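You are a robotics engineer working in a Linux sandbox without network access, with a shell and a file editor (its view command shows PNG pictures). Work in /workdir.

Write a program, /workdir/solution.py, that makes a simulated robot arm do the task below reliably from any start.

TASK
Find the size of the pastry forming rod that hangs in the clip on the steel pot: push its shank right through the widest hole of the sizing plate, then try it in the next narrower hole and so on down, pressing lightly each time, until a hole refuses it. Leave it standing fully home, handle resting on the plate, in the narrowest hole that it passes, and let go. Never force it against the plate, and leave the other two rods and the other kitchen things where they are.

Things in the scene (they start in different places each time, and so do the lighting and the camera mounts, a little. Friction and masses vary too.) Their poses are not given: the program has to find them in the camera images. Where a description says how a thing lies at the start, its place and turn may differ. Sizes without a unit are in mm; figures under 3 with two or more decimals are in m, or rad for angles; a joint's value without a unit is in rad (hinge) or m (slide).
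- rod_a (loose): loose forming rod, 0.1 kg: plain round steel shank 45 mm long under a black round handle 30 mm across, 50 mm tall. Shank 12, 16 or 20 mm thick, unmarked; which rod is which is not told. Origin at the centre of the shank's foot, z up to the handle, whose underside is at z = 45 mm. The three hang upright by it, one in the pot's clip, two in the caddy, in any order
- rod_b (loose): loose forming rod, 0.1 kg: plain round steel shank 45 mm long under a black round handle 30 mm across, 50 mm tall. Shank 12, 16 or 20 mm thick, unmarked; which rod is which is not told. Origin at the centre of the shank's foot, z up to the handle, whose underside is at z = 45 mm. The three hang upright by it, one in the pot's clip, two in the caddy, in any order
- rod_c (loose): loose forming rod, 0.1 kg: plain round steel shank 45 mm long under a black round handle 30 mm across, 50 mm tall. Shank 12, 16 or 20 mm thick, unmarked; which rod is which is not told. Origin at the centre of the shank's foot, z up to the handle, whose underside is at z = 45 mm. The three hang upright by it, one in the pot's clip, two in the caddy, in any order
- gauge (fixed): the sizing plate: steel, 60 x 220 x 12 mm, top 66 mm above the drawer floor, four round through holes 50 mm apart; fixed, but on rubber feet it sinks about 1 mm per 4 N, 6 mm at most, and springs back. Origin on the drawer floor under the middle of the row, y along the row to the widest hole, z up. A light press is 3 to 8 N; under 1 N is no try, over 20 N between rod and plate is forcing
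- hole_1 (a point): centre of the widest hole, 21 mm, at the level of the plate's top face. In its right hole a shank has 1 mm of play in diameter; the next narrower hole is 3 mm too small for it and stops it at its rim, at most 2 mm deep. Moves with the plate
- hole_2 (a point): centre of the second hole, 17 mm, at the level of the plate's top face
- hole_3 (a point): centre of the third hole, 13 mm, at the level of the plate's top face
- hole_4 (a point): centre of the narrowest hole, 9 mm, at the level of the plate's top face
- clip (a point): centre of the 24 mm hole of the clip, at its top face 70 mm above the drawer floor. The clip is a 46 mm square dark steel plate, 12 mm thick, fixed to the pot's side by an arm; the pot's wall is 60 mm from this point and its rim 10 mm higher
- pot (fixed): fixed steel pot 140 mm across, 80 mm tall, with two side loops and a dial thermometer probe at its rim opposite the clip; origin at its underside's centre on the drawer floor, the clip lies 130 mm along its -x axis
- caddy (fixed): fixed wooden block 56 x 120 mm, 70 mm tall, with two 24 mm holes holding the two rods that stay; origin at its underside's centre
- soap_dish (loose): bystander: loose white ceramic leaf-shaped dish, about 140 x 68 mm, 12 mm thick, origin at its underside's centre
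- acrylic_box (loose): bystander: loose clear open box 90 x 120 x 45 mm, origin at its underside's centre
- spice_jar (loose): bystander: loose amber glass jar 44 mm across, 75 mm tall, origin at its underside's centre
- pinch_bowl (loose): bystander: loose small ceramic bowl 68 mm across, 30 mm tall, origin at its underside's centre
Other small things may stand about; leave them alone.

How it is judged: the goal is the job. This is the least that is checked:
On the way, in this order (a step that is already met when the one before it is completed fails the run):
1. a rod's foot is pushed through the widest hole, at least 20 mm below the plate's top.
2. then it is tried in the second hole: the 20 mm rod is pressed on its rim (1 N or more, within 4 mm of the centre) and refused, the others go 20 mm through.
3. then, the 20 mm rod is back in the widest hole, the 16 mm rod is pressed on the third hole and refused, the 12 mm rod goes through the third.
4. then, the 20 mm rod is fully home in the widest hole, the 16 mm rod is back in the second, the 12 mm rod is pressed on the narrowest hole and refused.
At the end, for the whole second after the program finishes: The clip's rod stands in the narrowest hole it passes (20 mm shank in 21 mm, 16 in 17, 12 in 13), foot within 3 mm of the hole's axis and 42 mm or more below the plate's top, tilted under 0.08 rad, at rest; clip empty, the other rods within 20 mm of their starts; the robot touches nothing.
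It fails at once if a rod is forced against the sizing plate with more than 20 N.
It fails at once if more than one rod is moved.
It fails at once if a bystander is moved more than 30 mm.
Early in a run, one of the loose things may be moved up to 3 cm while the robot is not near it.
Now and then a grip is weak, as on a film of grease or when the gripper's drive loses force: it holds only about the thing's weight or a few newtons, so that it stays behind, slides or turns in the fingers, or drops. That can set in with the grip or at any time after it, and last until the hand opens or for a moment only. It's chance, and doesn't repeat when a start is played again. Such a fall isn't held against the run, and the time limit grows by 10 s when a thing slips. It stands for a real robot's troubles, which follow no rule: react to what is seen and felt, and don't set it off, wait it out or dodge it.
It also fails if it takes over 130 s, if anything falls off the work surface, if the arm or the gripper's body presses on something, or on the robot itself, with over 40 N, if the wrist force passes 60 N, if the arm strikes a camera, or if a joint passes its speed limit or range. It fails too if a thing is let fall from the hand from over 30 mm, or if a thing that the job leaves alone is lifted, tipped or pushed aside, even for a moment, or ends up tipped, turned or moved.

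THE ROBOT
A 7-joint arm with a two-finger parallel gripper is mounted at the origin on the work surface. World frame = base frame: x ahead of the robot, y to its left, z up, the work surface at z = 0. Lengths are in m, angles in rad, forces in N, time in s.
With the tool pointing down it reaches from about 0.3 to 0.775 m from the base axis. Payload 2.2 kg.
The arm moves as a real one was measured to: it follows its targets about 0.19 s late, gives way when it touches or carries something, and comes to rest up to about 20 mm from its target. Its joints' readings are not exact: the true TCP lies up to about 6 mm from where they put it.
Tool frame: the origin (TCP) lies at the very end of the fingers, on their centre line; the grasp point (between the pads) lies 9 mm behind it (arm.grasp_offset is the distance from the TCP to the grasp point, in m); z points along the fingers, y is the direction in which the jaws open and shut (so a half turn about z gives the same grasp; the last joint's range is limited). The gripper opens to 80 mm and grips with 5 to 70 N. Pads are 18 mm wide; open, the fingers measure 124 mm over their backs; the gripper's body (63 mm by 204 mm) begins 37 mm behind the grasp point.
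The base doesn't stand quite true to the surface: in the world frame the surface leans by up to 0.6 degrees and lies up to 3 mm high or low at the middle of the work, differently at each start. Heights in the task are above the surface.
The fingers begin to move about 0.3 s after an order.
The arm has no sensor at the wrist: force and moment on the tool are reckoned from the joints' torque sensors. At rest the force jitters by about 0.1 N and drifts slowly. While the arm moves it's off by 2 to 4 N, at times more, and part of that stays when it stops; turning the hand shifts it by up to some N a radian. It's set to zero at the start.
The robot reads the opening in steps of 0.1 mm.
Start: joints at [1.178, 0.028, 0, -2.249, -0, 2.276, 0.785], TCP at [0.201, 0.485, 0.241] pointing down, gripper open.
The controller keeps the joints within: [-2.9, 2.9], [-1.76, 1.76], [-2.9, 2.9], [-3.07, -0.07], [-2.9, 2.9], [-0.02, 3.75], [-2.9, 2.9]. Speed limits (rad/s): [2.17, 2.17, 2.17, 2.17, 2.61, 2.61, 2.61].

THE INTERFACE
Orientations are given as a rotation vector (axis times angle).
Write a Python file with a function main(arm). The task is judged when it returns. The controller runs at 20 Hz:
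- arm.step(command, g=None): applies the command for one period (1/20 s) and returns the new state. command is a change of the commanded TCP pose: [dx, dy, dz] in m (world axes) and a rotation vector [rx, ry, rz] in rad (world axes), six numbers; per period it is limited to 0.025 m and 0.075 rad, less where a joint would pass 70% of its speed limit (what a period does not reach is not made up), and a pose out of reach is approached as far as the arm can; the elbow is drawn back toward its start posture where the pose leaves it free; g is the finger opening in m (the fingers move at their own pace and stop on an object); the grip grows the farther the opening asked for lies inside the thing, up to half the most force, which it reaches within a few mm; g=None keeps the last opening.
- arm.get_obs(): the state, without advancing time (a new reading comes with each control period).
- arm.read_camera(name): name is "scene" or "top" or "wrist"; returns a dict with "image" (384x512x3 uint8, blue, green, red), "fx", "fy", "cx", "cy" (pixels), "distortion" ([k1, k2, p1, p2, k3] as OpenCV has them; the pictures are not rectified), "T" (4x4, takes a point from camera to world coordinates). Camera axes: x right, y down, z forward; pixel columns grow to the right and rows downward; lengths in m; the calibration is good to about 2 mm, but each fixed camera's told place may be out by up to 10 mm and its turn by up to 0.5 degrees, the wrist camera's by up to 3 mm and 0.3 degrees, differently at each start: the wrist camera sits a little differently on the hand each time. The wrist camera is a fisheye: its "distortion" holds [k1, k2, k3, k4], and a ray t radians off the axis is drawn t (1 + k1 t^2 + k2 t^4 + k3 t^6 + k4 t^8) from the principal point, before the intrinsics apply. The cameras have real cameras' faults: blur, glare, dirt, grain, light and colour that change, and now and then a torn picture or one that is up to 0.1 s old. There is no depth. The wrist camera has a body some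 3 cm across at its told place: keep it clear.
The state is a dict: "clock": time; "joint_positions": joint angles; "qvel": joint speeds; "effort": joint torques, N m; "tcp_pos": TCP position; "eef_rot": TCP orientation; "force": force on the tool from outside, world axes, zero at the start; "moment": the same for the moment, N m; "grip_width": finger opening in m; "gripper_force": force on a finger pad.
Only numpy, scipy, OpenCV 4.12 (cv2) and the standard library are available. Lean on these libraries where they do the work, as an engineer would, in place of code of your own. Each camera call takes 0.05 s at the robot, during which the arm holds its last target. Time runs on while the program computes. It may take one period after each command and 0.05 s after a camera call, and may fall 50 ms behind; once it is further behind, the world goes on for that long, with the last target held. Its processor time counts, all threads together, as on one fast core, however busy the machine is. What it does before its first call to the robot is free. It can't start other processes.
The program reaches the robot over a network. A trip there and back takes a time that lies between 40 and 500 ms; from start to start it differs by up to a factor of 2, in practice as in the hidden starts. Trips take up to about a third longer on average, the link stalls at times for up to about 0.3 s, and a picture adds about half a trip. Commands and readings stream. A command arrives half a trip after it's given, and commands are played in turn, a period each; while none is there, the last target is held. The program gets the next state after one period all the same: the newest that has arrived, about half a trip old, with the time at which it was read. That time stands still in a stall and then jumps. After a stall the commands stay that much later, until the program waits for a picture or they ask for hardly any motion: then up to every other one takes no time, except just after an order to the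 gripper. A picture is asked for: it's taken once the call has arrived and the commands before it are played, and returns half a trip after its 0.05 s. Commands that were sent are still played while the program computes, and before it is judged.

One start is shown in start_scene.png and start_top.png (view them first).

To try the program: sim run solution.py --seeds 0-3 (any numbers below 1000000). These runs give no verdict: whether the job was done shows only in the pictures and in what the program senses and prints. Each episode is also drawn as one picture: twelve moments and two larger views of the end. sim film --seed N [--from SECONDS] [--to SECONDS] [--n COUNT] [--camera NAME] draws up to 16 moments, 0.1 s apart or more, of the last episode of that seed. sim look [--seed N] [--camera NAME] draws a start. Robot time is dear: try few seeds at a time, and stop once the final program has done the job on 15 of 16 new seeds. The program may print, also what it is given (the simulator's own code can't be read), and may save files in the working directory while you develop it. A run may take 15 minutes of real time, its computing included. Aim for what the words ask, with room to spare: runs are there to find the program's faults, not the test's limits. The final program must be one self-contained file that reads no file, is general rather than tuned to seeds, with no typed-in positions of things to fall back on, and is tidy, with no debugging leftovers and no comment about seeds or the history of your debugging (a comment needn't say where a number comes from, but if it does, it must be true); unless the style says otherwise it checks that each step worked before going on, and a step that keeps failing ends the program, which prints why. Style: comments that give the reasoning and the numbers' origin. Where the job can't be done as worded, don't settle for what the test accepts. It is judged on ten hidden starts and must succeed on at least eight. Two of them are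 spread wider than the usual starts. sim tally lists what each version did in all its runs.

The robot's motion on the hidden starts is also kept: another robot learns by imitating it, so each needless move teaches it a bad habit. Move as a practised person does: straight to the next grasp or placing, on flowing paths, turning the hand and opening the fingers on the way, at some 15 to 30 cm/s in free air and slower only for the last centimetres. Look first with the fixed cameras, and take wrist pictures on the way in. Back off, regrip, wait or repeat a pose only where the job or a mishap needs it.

View /workdir/start_scene.png

View /workdir/start_top.png

```bash
cd /workdir; ls -la; sim --help; sim run --help; sim look --help; sim film --help; nproc; python3 -c "import cv2,scipy,numpy;print(cv2.__version__,scipy.__version__,numpy.__version__)"
```

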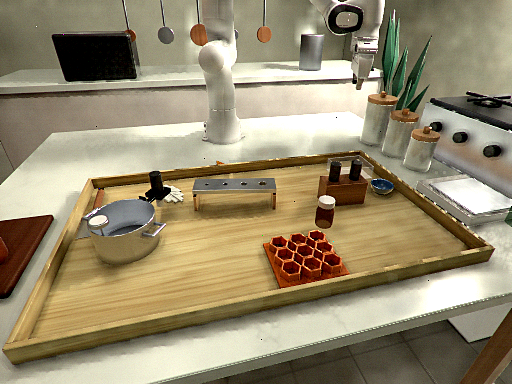

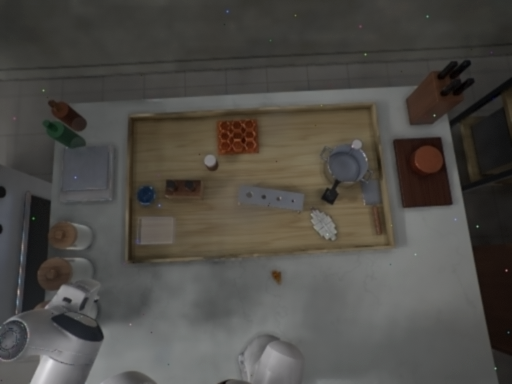

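```text
total 568
drwxr-xr-x  3 agent agent   4096 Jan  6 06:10 .
drwxr-xr-x 23 root  root    4096 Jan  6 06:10 ..
drwxr-xr-x  2 agent agent   4096 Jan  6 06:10 pics
-rw-r--r--  1 agent agent 370406 Jan  1  1970 start_scene.png
-rw-r--r--  1 agent agent 192760 Jan  1  1970 start_top.png
usage: sim [-h] {run,look,film,tally} ...

positional arguments:
  {run,look,film,tally}

options:
  -h, --help            show this help message and exit
usage: sim run [-h] [--seeds SEEDS] [--film] program

positional arguments:
  program

options:
  -h, --help     show this help message and exit
  --seeds SEEDS
  --film
usage: sim look [-h] [--seed SEED] [--camera CAMERA]

options:
  -h, --help       show this help message and exit
  --seed SEED
  --camera CAMERA
usage: sim film [-h] [--seed SEED] [--from START] [--to STOP] [--n N]
                [--camera CAMERA]

options:
  -h, --help       show this help message and exit
  --seed SEED
  --from START
  --to STOP
  --n N
  --camera CAMERA
4
4.12.0 1.16.1 2.3.5
```

```bash
cd /workdir; sim look --seed 1; sim look --seed 1 --camera wrist; sim look --seed 2 --camera top; ls pics; sim tally
```

```text
picture: /workdir/pics/look_1.png
picture: /workdir/pics/look_2.png
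picture: /workdir/pics/look_3.png
look_1.png
look_2.png
look_3.png
no runs yet
```

View /workdir/pics/look_1.png

View /workdir/pics/look_2.png

View /workdir/pics/look_3.png

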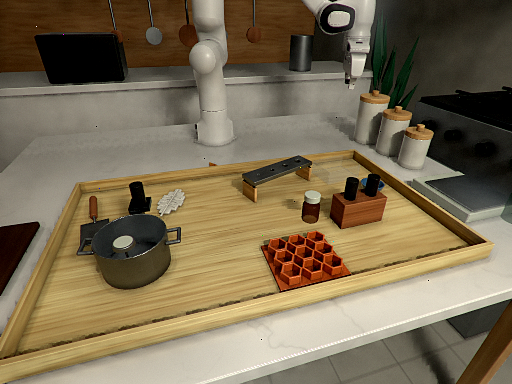

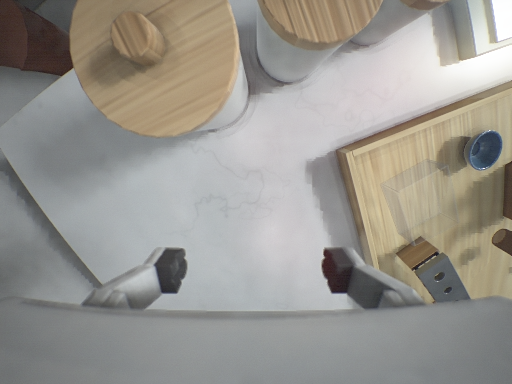

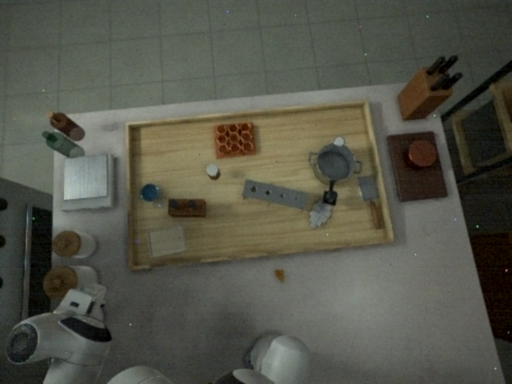

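```bash
cd /workdir; mkdir -p data dev; cat > dev/cap.py <<'E'
import pickle, os, time, numpy as np
def main(arm):
    d={'obs':arm.get_obs()}
    for n in ['scene','top','wrist','scene','top']:
        c=arm.read_camera(n); d.setdefault(n,[]).append(c)
        print(n,arm.get_obs()['clock'])
    np.set_printoptions(precision=4,suppress=True)
    k=len([f for f in os.listdir('/workdir/data') if f.startswith('cap')])
    if k==0:
        print(d['obs'], arm.grasp_offset)
        for n in ['scene','top','wrist']:
            print({a:b for a,b in d[n][0].items() if a!='image'})
    pickle.dump(d,open('/workdir/data/cap_%d.pkl'%int(time.time()*1000),'wb'))
E
time sim run dev/cap.py --seeds 0-1; ls data
```

```text
seed 0: ran (4.42 s)
  peaks (forces smoothed over 0.04 s; joint_speed as a share of its limit): {'wrist_N': 0.03, 'joint_speed': 0.0}
  printed:
    scene 0.4167
    top 1.0917
    wrist 1.65
    scene 2.2667
    top 2.9333
seed 1: ran (3.75 s)
  peaks (forces smoothed over 0.04 s; joint_speed as a share of its limit): {'wrist_N': 0.03, 'joint_speed': 0.0}
  printed:
    scene 0.35
    top 0.7833
    wrist 1.2333
    scene 1.7333
    top 2.3
    {'clock': 0.0, 'joint_positions': array([ 1.1779,  0.0316,  0.0001, -2.2485,  0.    ,  2.2765,  0.7854]), 'qvel': array([-0.001 , -0.0004,  0.0012,  0.001 ,  0.0006,  0.0006,  0.0004]), 'effort': array([ -0.2641, -29.6109,  -0.1543,  21.2997,   0.5141,   2.406 ,
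             0.0075]), 'tcp_pos': array([0.2009, 0.4848, 0.2392]), 'eef_rot': array([ 2.6105,  1.7442, -0.0047]), 'force': array([0., 0., 0.]), 'moment': array([ 0.0038, -0.0088,  0.0026]), 'gripper_force': 0.0, 'grip_width': 0.080484} 0.0088
    {'fx': 293.384, 'fy': 293.432, 'cx': 256.524, 'cy': 185.292, 'distortion': array([-0.0328,  0.0366, -0.0002,  0.    , -0.0126]), 'T': array([[ 0.2811,  0.475 , -0.8339,  1.1882],
           [ 0.9597, -0.1339,  0.2472, -0.1715],
           [ 0.0058, -0.8697, -0.4935,  0.4475],
           [ 0.    ,  0.    ,  0.    ,  1.    ]])}
    {'fx': 338.62399999999997, 'fy': 338.62399999999997, 'cx': 255.5, 'cy': 191.5, 'distortion': array([-0.05,  0.06,  0.  ,  0.  ,  0.  ]), 'T': array([[-0.0402, -0.9774,  0.2076,  0.301 ],
           [-0.9991,  0.0414,  0.0016,  0.0169],
           [-0.0101, -0.2074, -0.9782,  1.2155],
           [ 0.    ,  0.    ,  0.    ,  1.    ]])}
    {'fx': 189.64000000000001, 'fy': 190.08, 'cx': 255.5, 'cy': 191.5, 'distortion': array([0.3497, 0.0012, 0.    , 0.    ]), 'T': array([[ 0.9241, -0.3602, -0.1279,  0.2277],
           [-0.3822, -0.8703, -0.3107,  0.552 ],
           [ 0.0006,  0.336 , -0.9419,  0.3311],
           [ 0.    ,  0.    ,  0.    ,  1.    ]])}
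2 run
cap_1799215886302.pkl
cap_1799215890320.pkl

real	0m16.271s
user	0m0.064s
sys	0m0.024s
```

```bash
cd /workdir; cat > dev/cap.py <<'E'
import pickle, os, time, numpy as np
def main(arm):
    d={'obs':arm.get_obs()}
    for n in ['scene','top']:
        c=arm.read_camera(n); d.setdefault(n,[]).append(c)
    t='%d'%int(time.time()*1000); print(t)
    pickle.dump(d,open('/workdir/data/cap_%s.pkl'%t,'wb'))
E
time sim run dev/cap.py --seeds 2-23 | grep -v peaks | grep -v printed | paste - -; ls data pics
```

```text
seed 2: ran (2.53 s)	    1799215907733
seed 3: ran (2.38 s)	    1799215910091
seed 4: ran (2.89 s)	    1799215910595
seed 5: ran (2.67 s)	    1799215911810
seed 6: ran (2.19 s)	    1799215921648
seed 7: ran (2.82 s)	    1799215924077
seed 8: ran (2.71 s)	    1799215924410
seed 9: ran (2.18 s)	    1799215924976
seed 10: ran (2.74 s)	    1799215934411
seed 11: ran (2.37 s)	    1799215936139
seed 12: ran (2.28 s)	    1799215936443
seed 13: ran (2.28 s)	    1799215937058
seed 14: ran (2.65 s)	    1799215946577
seed 15: ran (2.17 s)	    1799215947488
seed 16: ran (2.31 s)	    1799215948060
seed 17: ran (2.64 s)	    1799215950032
seed 18: ran (2.23 s)	    1799215957283
seed 19: ran (2.68 s)	    1799215958975
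seed 20: ran (2.26 s)	    1799215959573
seed 21: ran (2.79 s)	    1799215960945
seed 22: ran (2.51 s)	    1799215970927
seed 23: ran (2.83 s)	    1799215974599
22 run	
data:
cap_1799215886302.pkl
cap_1799215890320.pkl
cap_1799215907733.pkl
cap_1799215910091.pkl
cap_1799215910595.pkl
cap_1799215911810.pkl
cap_1799215921648.pkl
cap_1799215924077.pkl
cap_1799215924410.pkl
cap_1799215924976.pkl
cap_1799215934411.pkl
cap_1799215936139.pkl
cap_1799215936443.pkl
cap_1799215937058.pkl
cap_1799215946577.pkl
cap_1799215947488.pkl
cap_1799215948060.pkl
cap_1799215950032.pkl
cap_1799215957283.pkl
cap_1799215958975.pkl
cap_1799215959573.pkl
cap_1799215960945.pkl
cap_1799215970927.pkl
cap_1799215974599.pkl

pics:
look_1.png
look_2.png
look_3.png

real	1m19.990s
user	0m0.080s
sys	0m0.043s
```

```bash
cd /workdir; i=0; for f in $(ls data/cap_*.pkl); do mv $f data/s$i.pkl; i=$((i+1)); done; mv data/s0.pkl data/t; mv data/s1.pkl data/s0.pkl; mv data/t data/s1.pkl
cat > dev/view.py <<'E'
import pickle,numpy as np,cv2
def proj(c,P):
    T=c['T'];p=(P-T[:3,3])@T[:3,:3]
    x=p[...,0]/p[...,2];y=p[...,1]/p[...,2];r=x*x+y*y
    k1,k2,p1,p2,k3=c['distortion']
    f=1+k1*r+k2*r*r+k3*r**3
    return np.stack([c['fx']*(x*f+2*p1*x*y+p2*(r+2*x*x))+c['cx'],c['fy']*(y*f+p1*(r+2*y*y)+2*p2*x*y)+c['cy']],-1)
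def ortho(c,z,res=0.0015):
    X,Y=np.meshgrid(np.arange(0.85,0.25,-res),np.arange(0.48,-0.48,-res),indexing='ij')
    uv=proj(c,np.stack([X,Y,X*0+z],-1)).astype('f4')
    return cv2.remap(c['image'],uv[...,0],uv[...,1],cv2.INTER_CUBIC)
if __name__=='__main__':
  for b in range(2):
    ims=[];ss=[]
    for i in range(b*12,b*12+12):
        d=pickle.load(open(f'data/s{i}.pkl','rb'))
        o=ortho(d['top'][0],0.066); o=np.clip(o*(120/o.mean()),0,255).astype('u1')
        cv2.putText(o,str(i),(5,20),0,0.7,(0,255,0),2);ims.append(o)
        ss.append(cv2.resize(d['scene'][0]['image'][110:340],None,fx=1.25,fy=1.25,interpolation=cv2.INTER_CUBIC))
    cv2.imwrite(f'pics/top{b}.png',np.vstack([np.hstack(ims[k:k+3]) for k in range(0,12,3)]))
    cv2.imwrite(f'pics/sc{b}.png',np.vstack([np.hstack(ss[k:k+3]) for k in range(0,12,3)]))
E
python3 dev/view.py
```

View /workdir/pics/top0.png

View /workdir/pics/top1.png

View /workdir/pics/sc0.png

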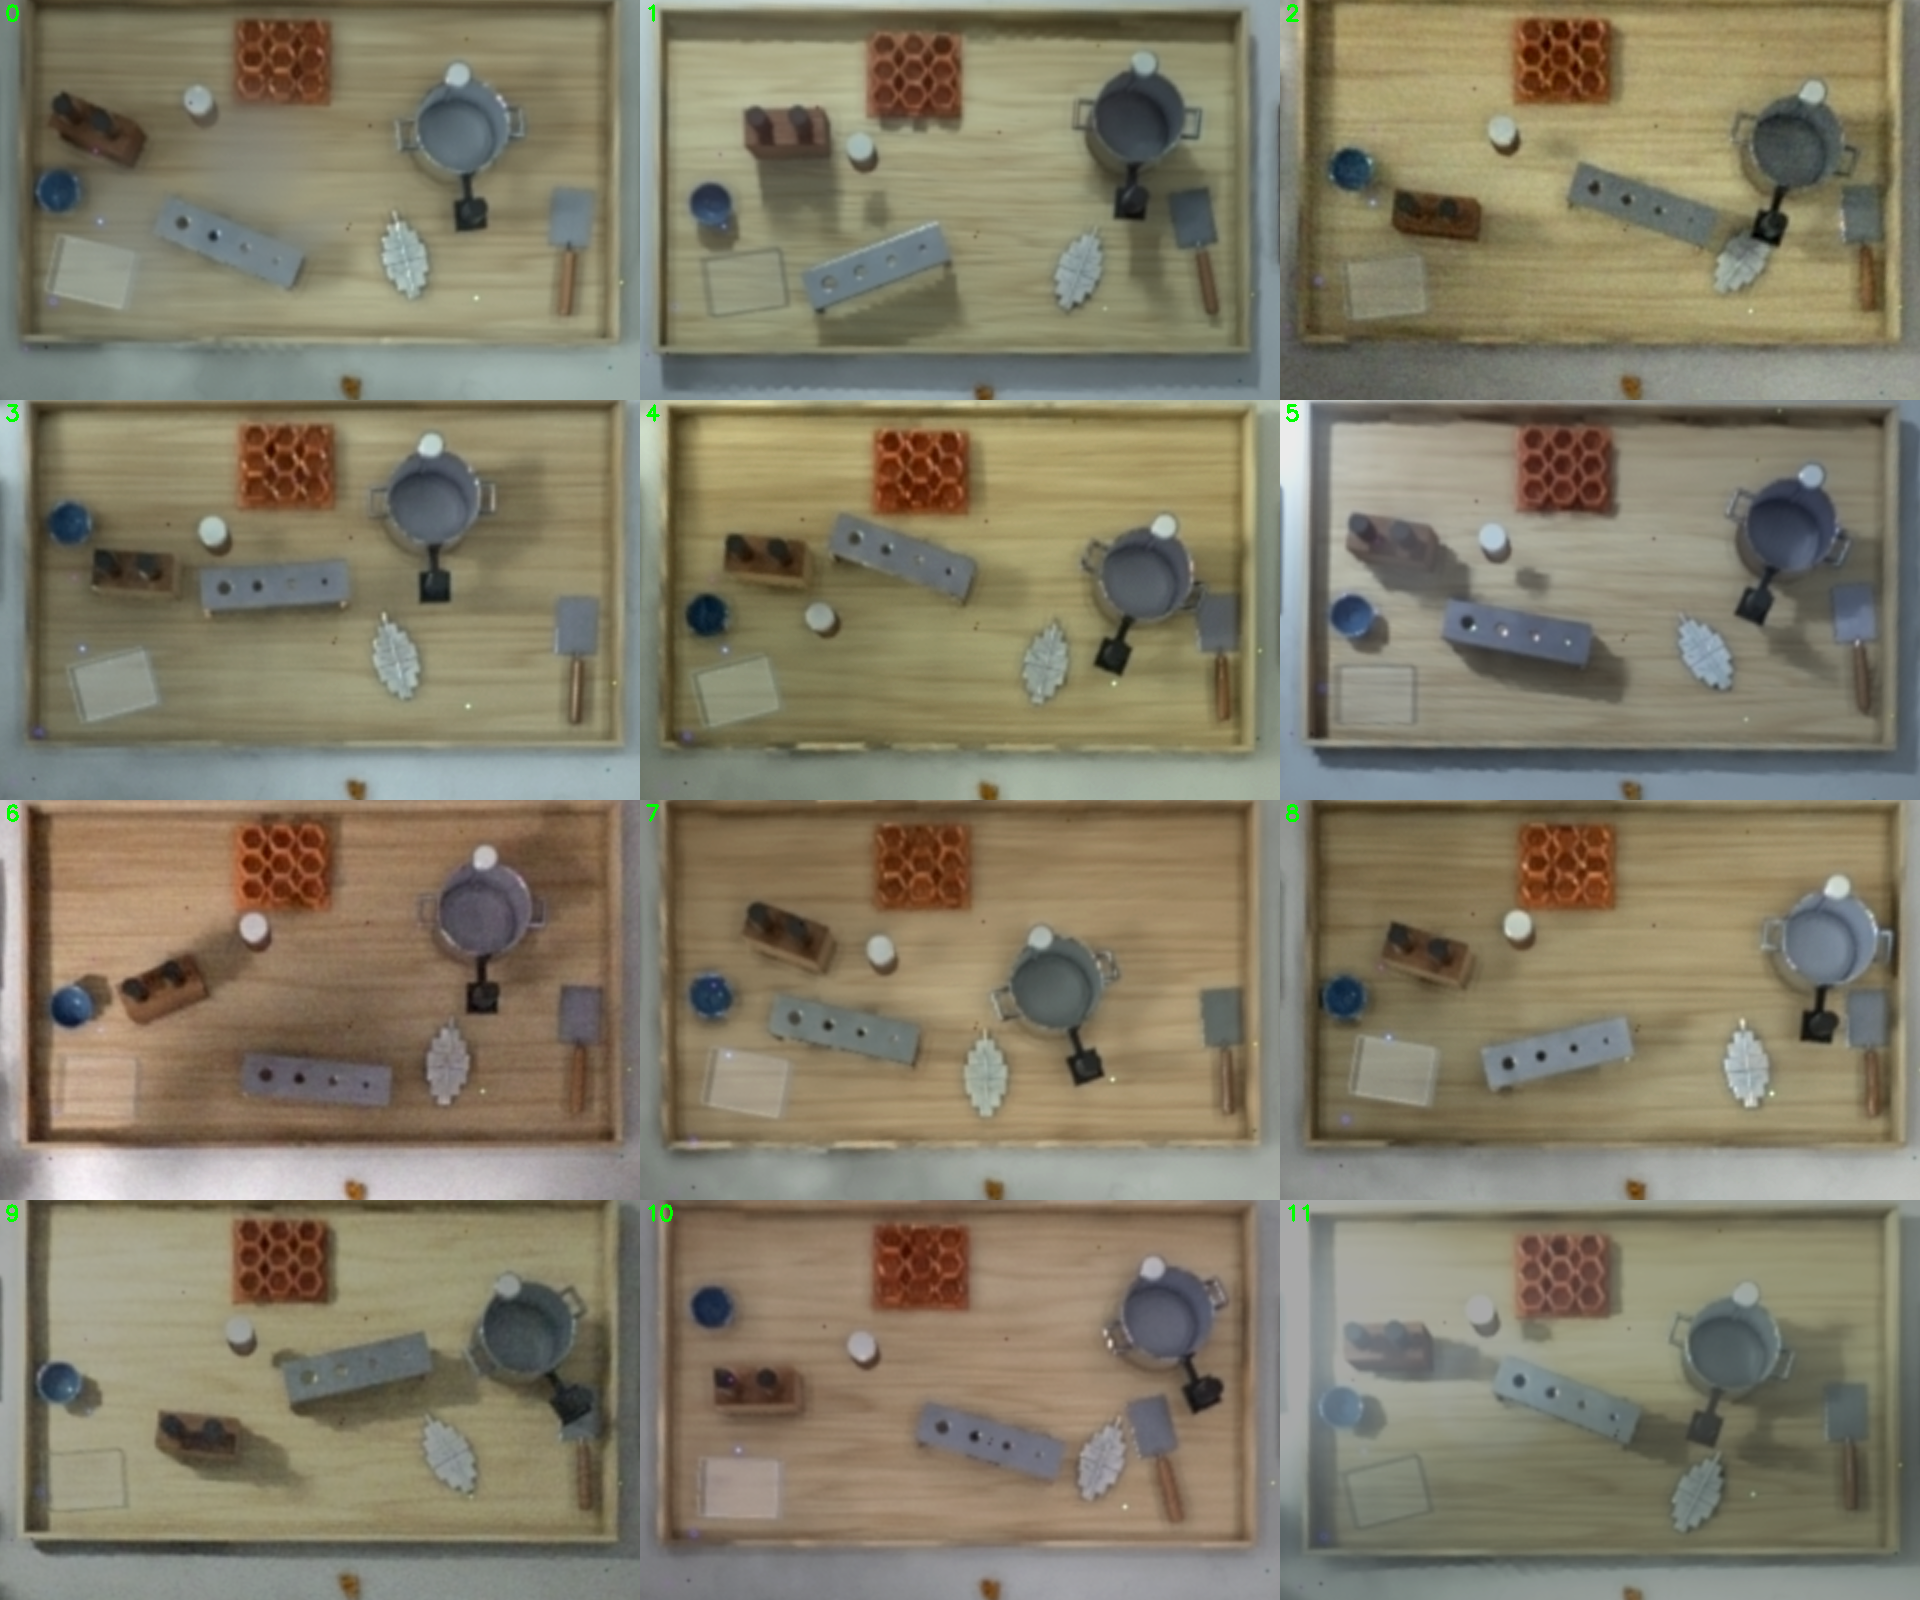

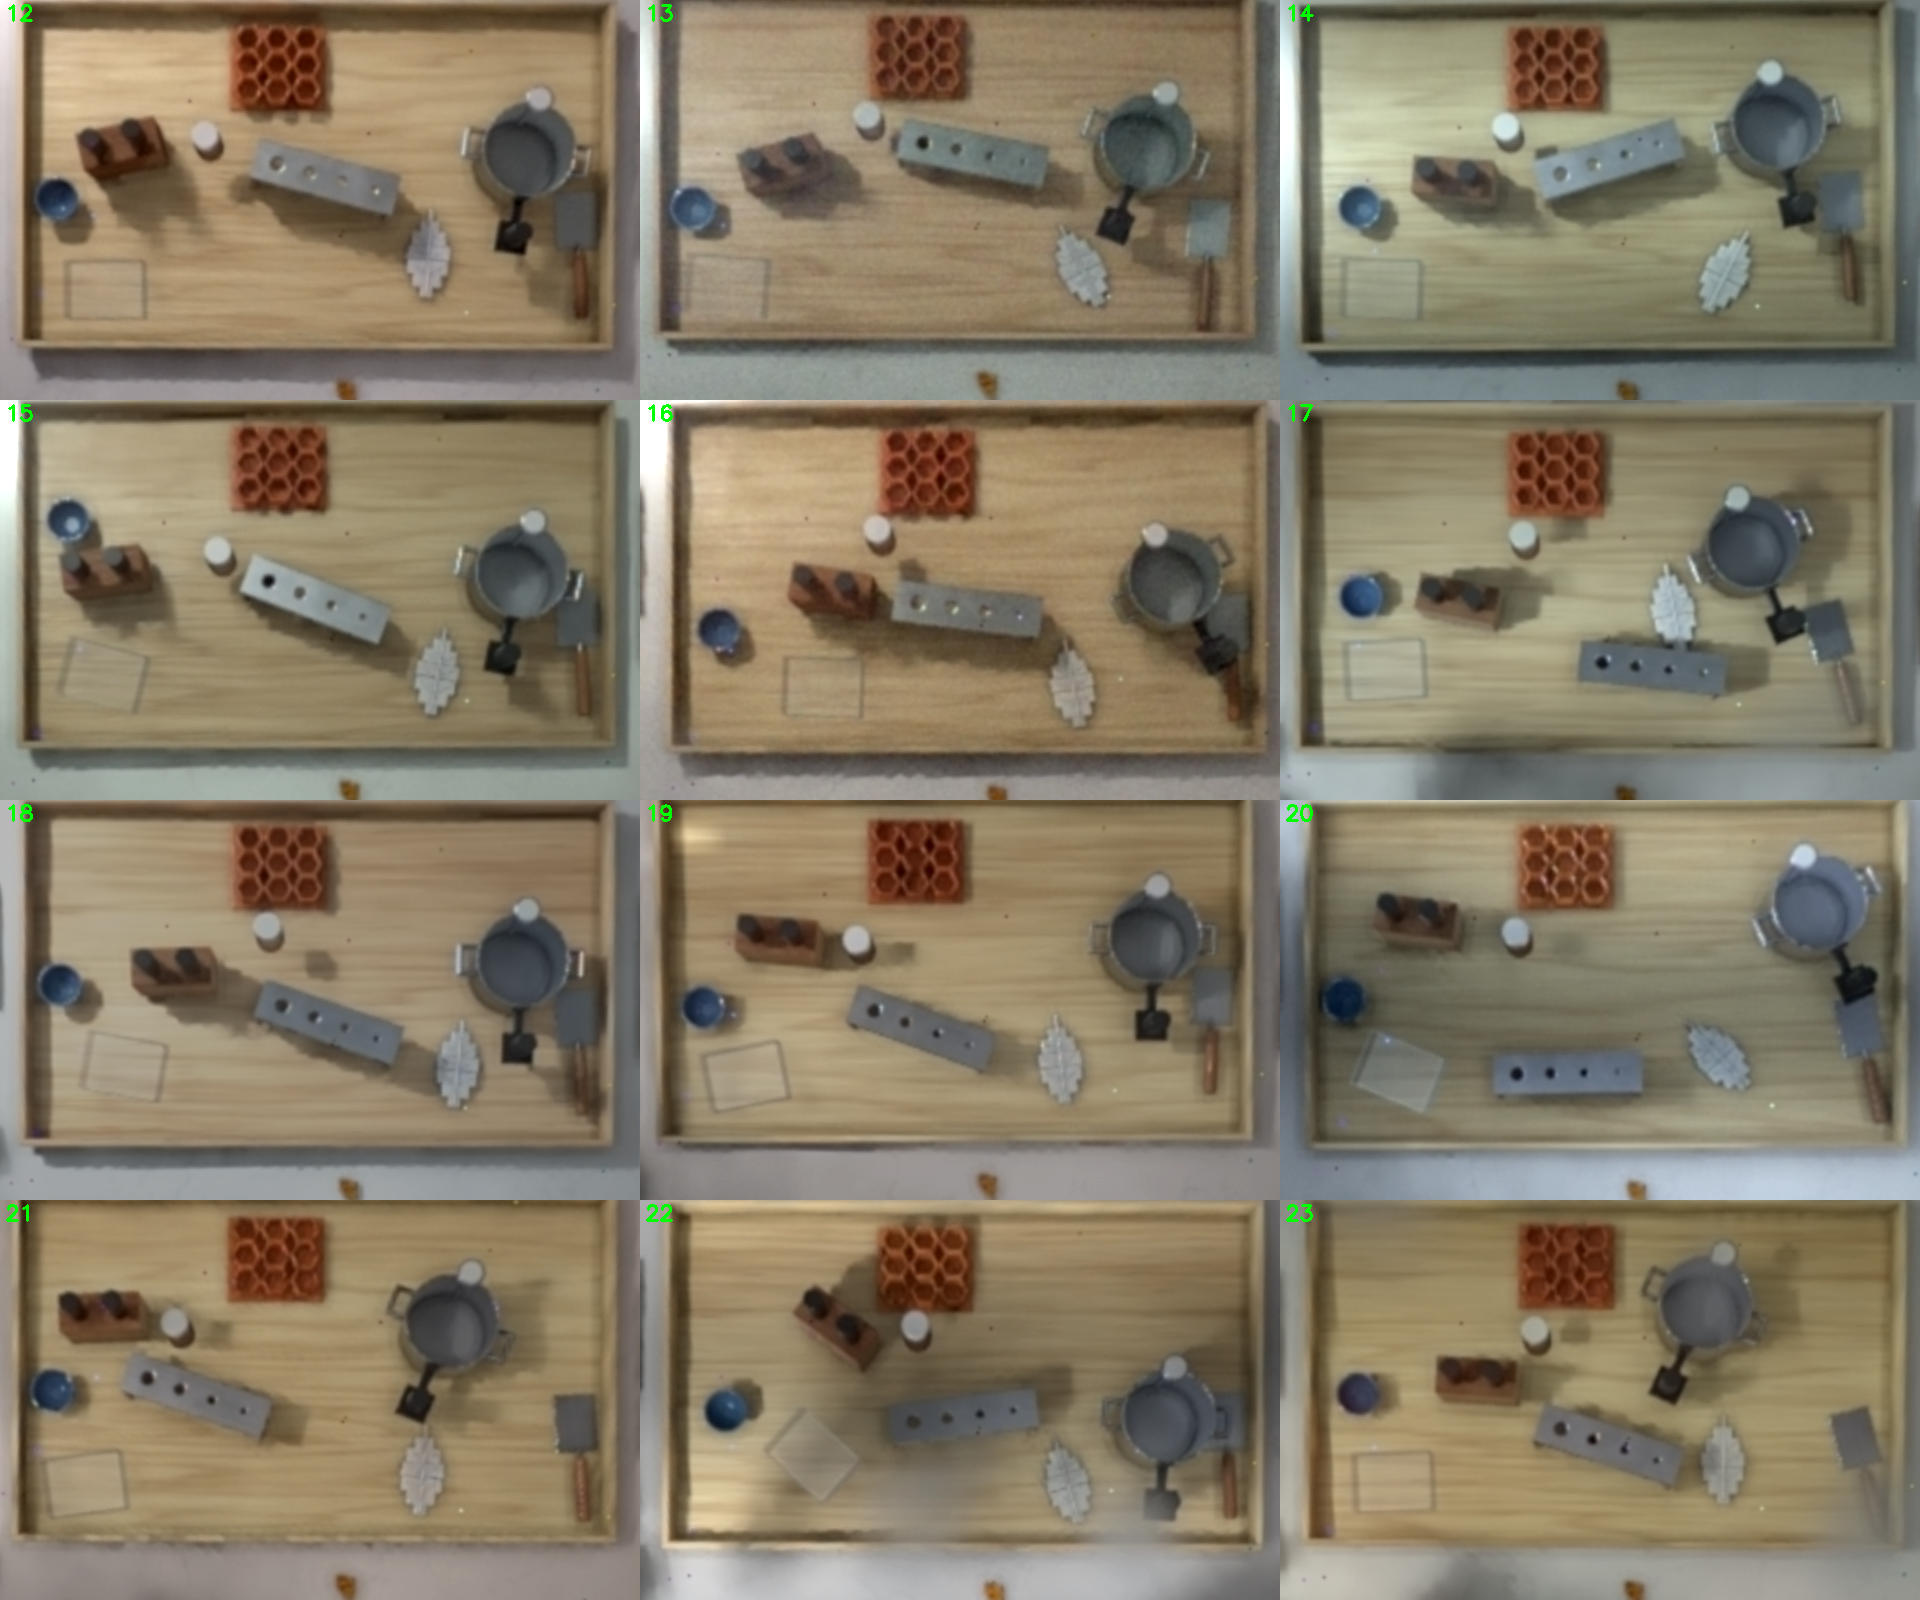

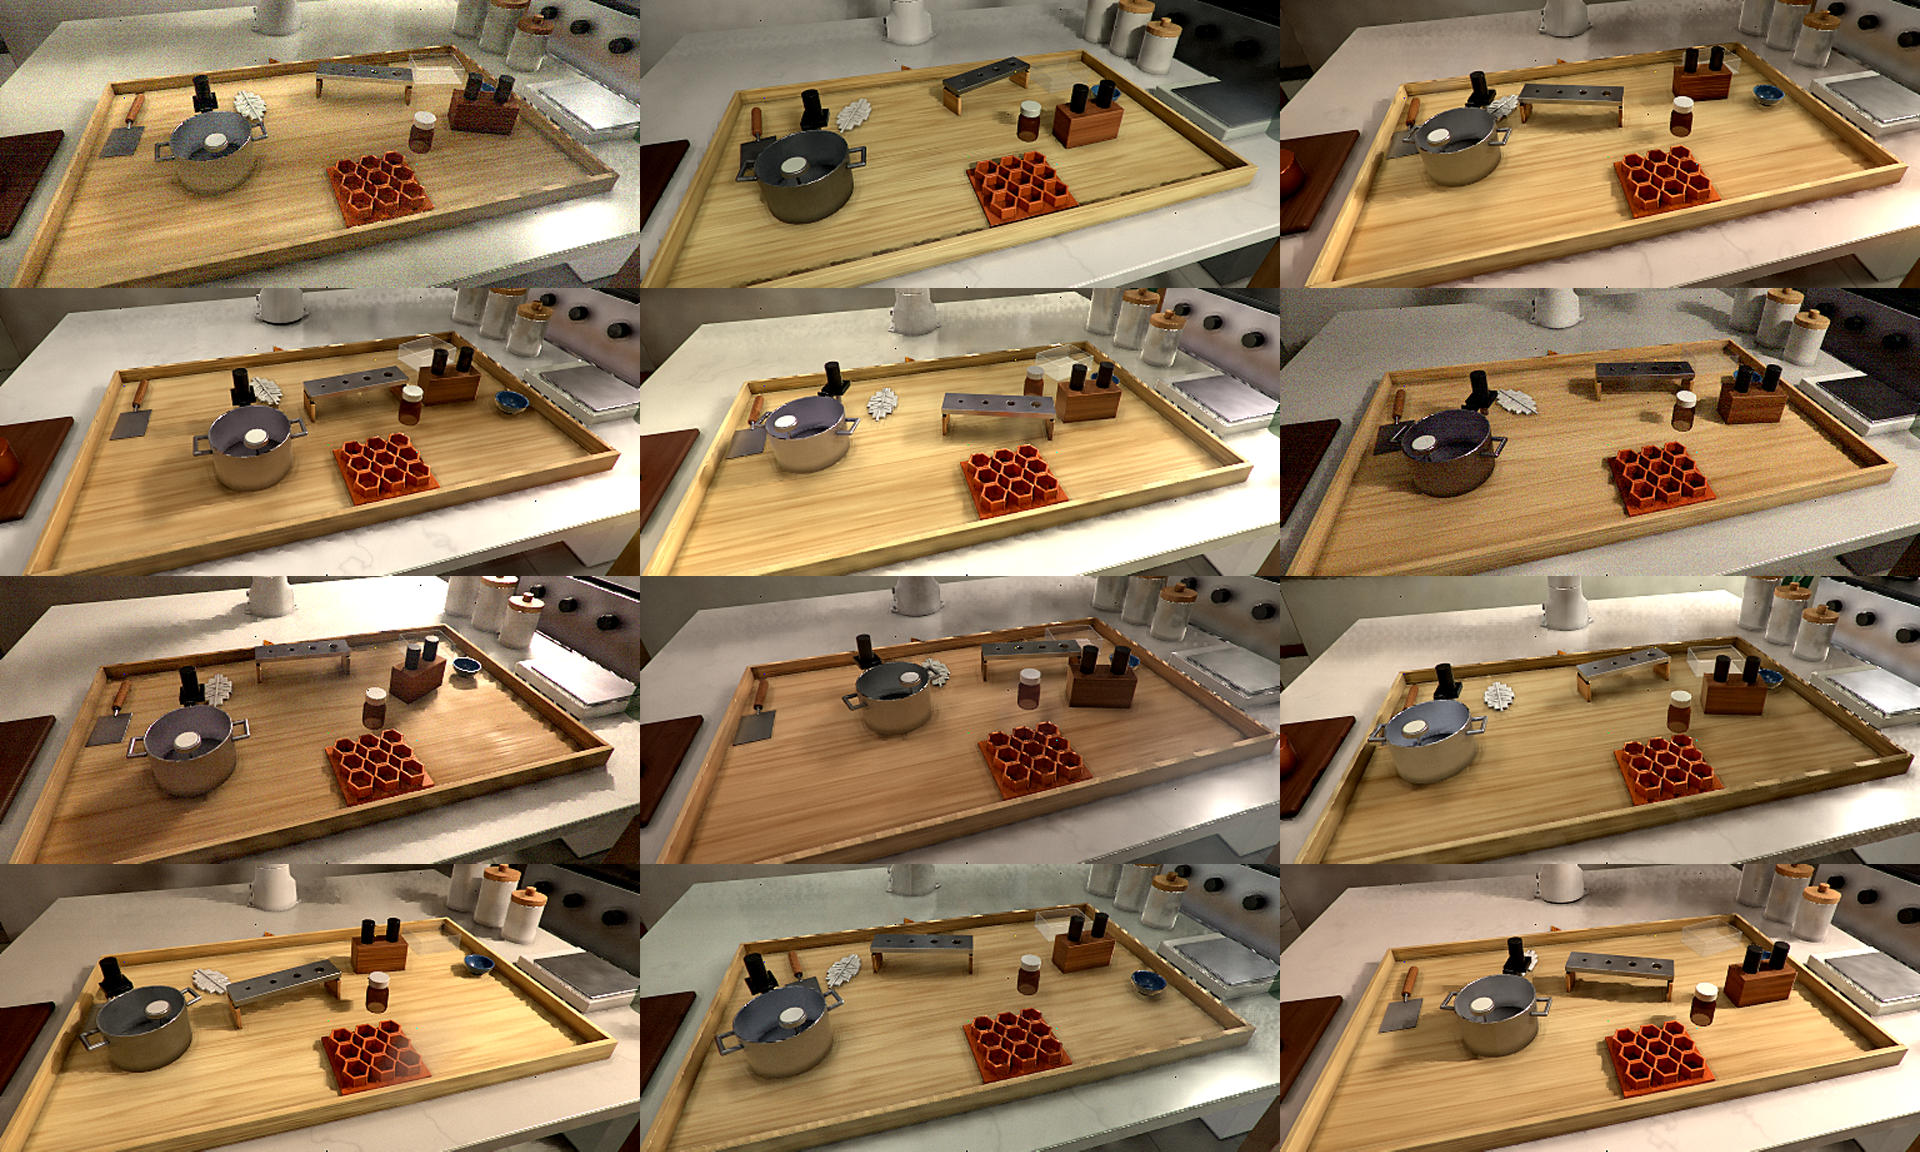

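```bash
cd /workdir; cat > dev/coarse.py <<'E'
import numpy as np, cv2
from view import proj as project
RES=0.003
XS=np.arange(0.22,0.86,RES); YS=np.arange(-0.56,0.56,RES)
def plan(cam,z):
    X,Y=np.meshgrid(XS,YS,indexing='ij')
    uv=project(cam,np.stack([X,Y,np.full_like(X,z)],-1)).astype('f4')
    return np.log(cv2.remap(cam['image'],uv[...,0],uv[...,1],cv2.INTER_LINEAR,borderMode=cv2.BORDER_REPLICATE).astype('f4')+8)
def mean_over(img,mask):
    m=mask.astype('f4'); return cv2.filter2D(img,-1,m/m.sum(),borderType=cv2.BORDER_REPLICATE)
def coarse(cam):
    L=plan(cam,0.075)
    grey=L[...,0]-0.5*(L[...,1]+L[...,2]); light=L.mean(2)
    X,Y=np.meshgrid(XS,YS,indexing='ij'); r=np.hypot(X,Y); reach=(r>0.3)&(r<0.8)
    k=np.arange(-44,45)*RES; U,V=np.meshgrid(k,k,indexing='ij')
    best=(-9,)
    for a in np.radians(np.arange(0,180,5)):
        al=U*np.cos(a)+V*np.sin(a); ac=-U*np.sin(a)+V*np.cos(a)
        s=None
        for half in (al>0,al<=0):
            h=half&(abs(al)<0.108)
            ins=mean_over(grey,h&(abs(ac)<0.028))
            for sg in (1,-1):
                d=ins-mean_over(grey,h&(abs(sg*ac-0.041)<0.008))
                s=d if s is None else np.minimum(s,d)
        s[~reach]=-9
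        i=np.unravel_index(s.argmax(),s.shape)
        if s[i]>best[0]: best=(s[i],X[i],Y[i],a)
    rr=np.hypot(U,V); ang=np.arctan2(V,U)
    ins=mean_over(grey,rr<0.062)
    sect=[mean_over(grey,(rr>0.04)&(rr<0.066)&(np.cos(ang-a)>0.85))-mean_over(grey,(rr>0.076)&(rr<0.1)&(np.cos(ang-a)>0.85)) for a in np.arange(6)*np.pi/3]
    sect=np.sort(sect,0)[:4].mean(0)
    sect[r<0.3]=-9
    i=np.unravel_index(sect.argmax(),sect.shape); pot=np.array([X[i],Y[i]])
    dark=mean_over(light,(rr>0.036)&(rr<0.05))-mean_over(light,rr<0.024)
    dark[abs(np.hypot(X-pot[0],Y-pot[1])-0.13)>0.02]=-9
    j=np.unravel_index(dark.argmax(),dark.shape)
    return best,pot,sect[i],np.array([X[j],Y[j]]),dark[j]
if __name__=='__main__':
    import pickle,time
    ims=[]
    for n in range(24):
        d=pickle.load(open(f'data/s{n}.pkl','rb'));c=d['top'][0];t=time.process_time()
        b,pot,ps,cl,cs=coarse(c);print(n,np.round(b,3),pot.round(3),round(ps,2),cl.round(3),round(cs,2),time.process_time()-t)
        im=c['image'].copy();im=np.clip(im*(110/im.mean()),0,255).astype('u1')
        for P in [[b[1]+s*np.cos(b[3]),b[2]+s*np.sin(b[3])] for s in(-.11,0,.11)]+[pot,cl]:
            cv2.circle(im,tuple(project(c,np.array([*P,0.075])).round().astype(int)),2,(0,0,255),-1)
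        ims.append(im[90:280,110:410])
    cv2.imwrite('pics/o.png',np.vstack([np.hstack(ims[k:k+6]) for k in range(0,24,6)]))
E
PYTHONPATH=dev python3 dev/coarse.py
```

View /workdir/pics/o.png

```text
Traceback (most recent call last):
  File "/workdir/dev/coarse.py", line 1, in <module>
    import numpy as np, cv2
ModuleNotFoundError: No module named 'cv2'
```

```text
The path /workdir/pics/o.png does not exist. Please provide a valid path.
```

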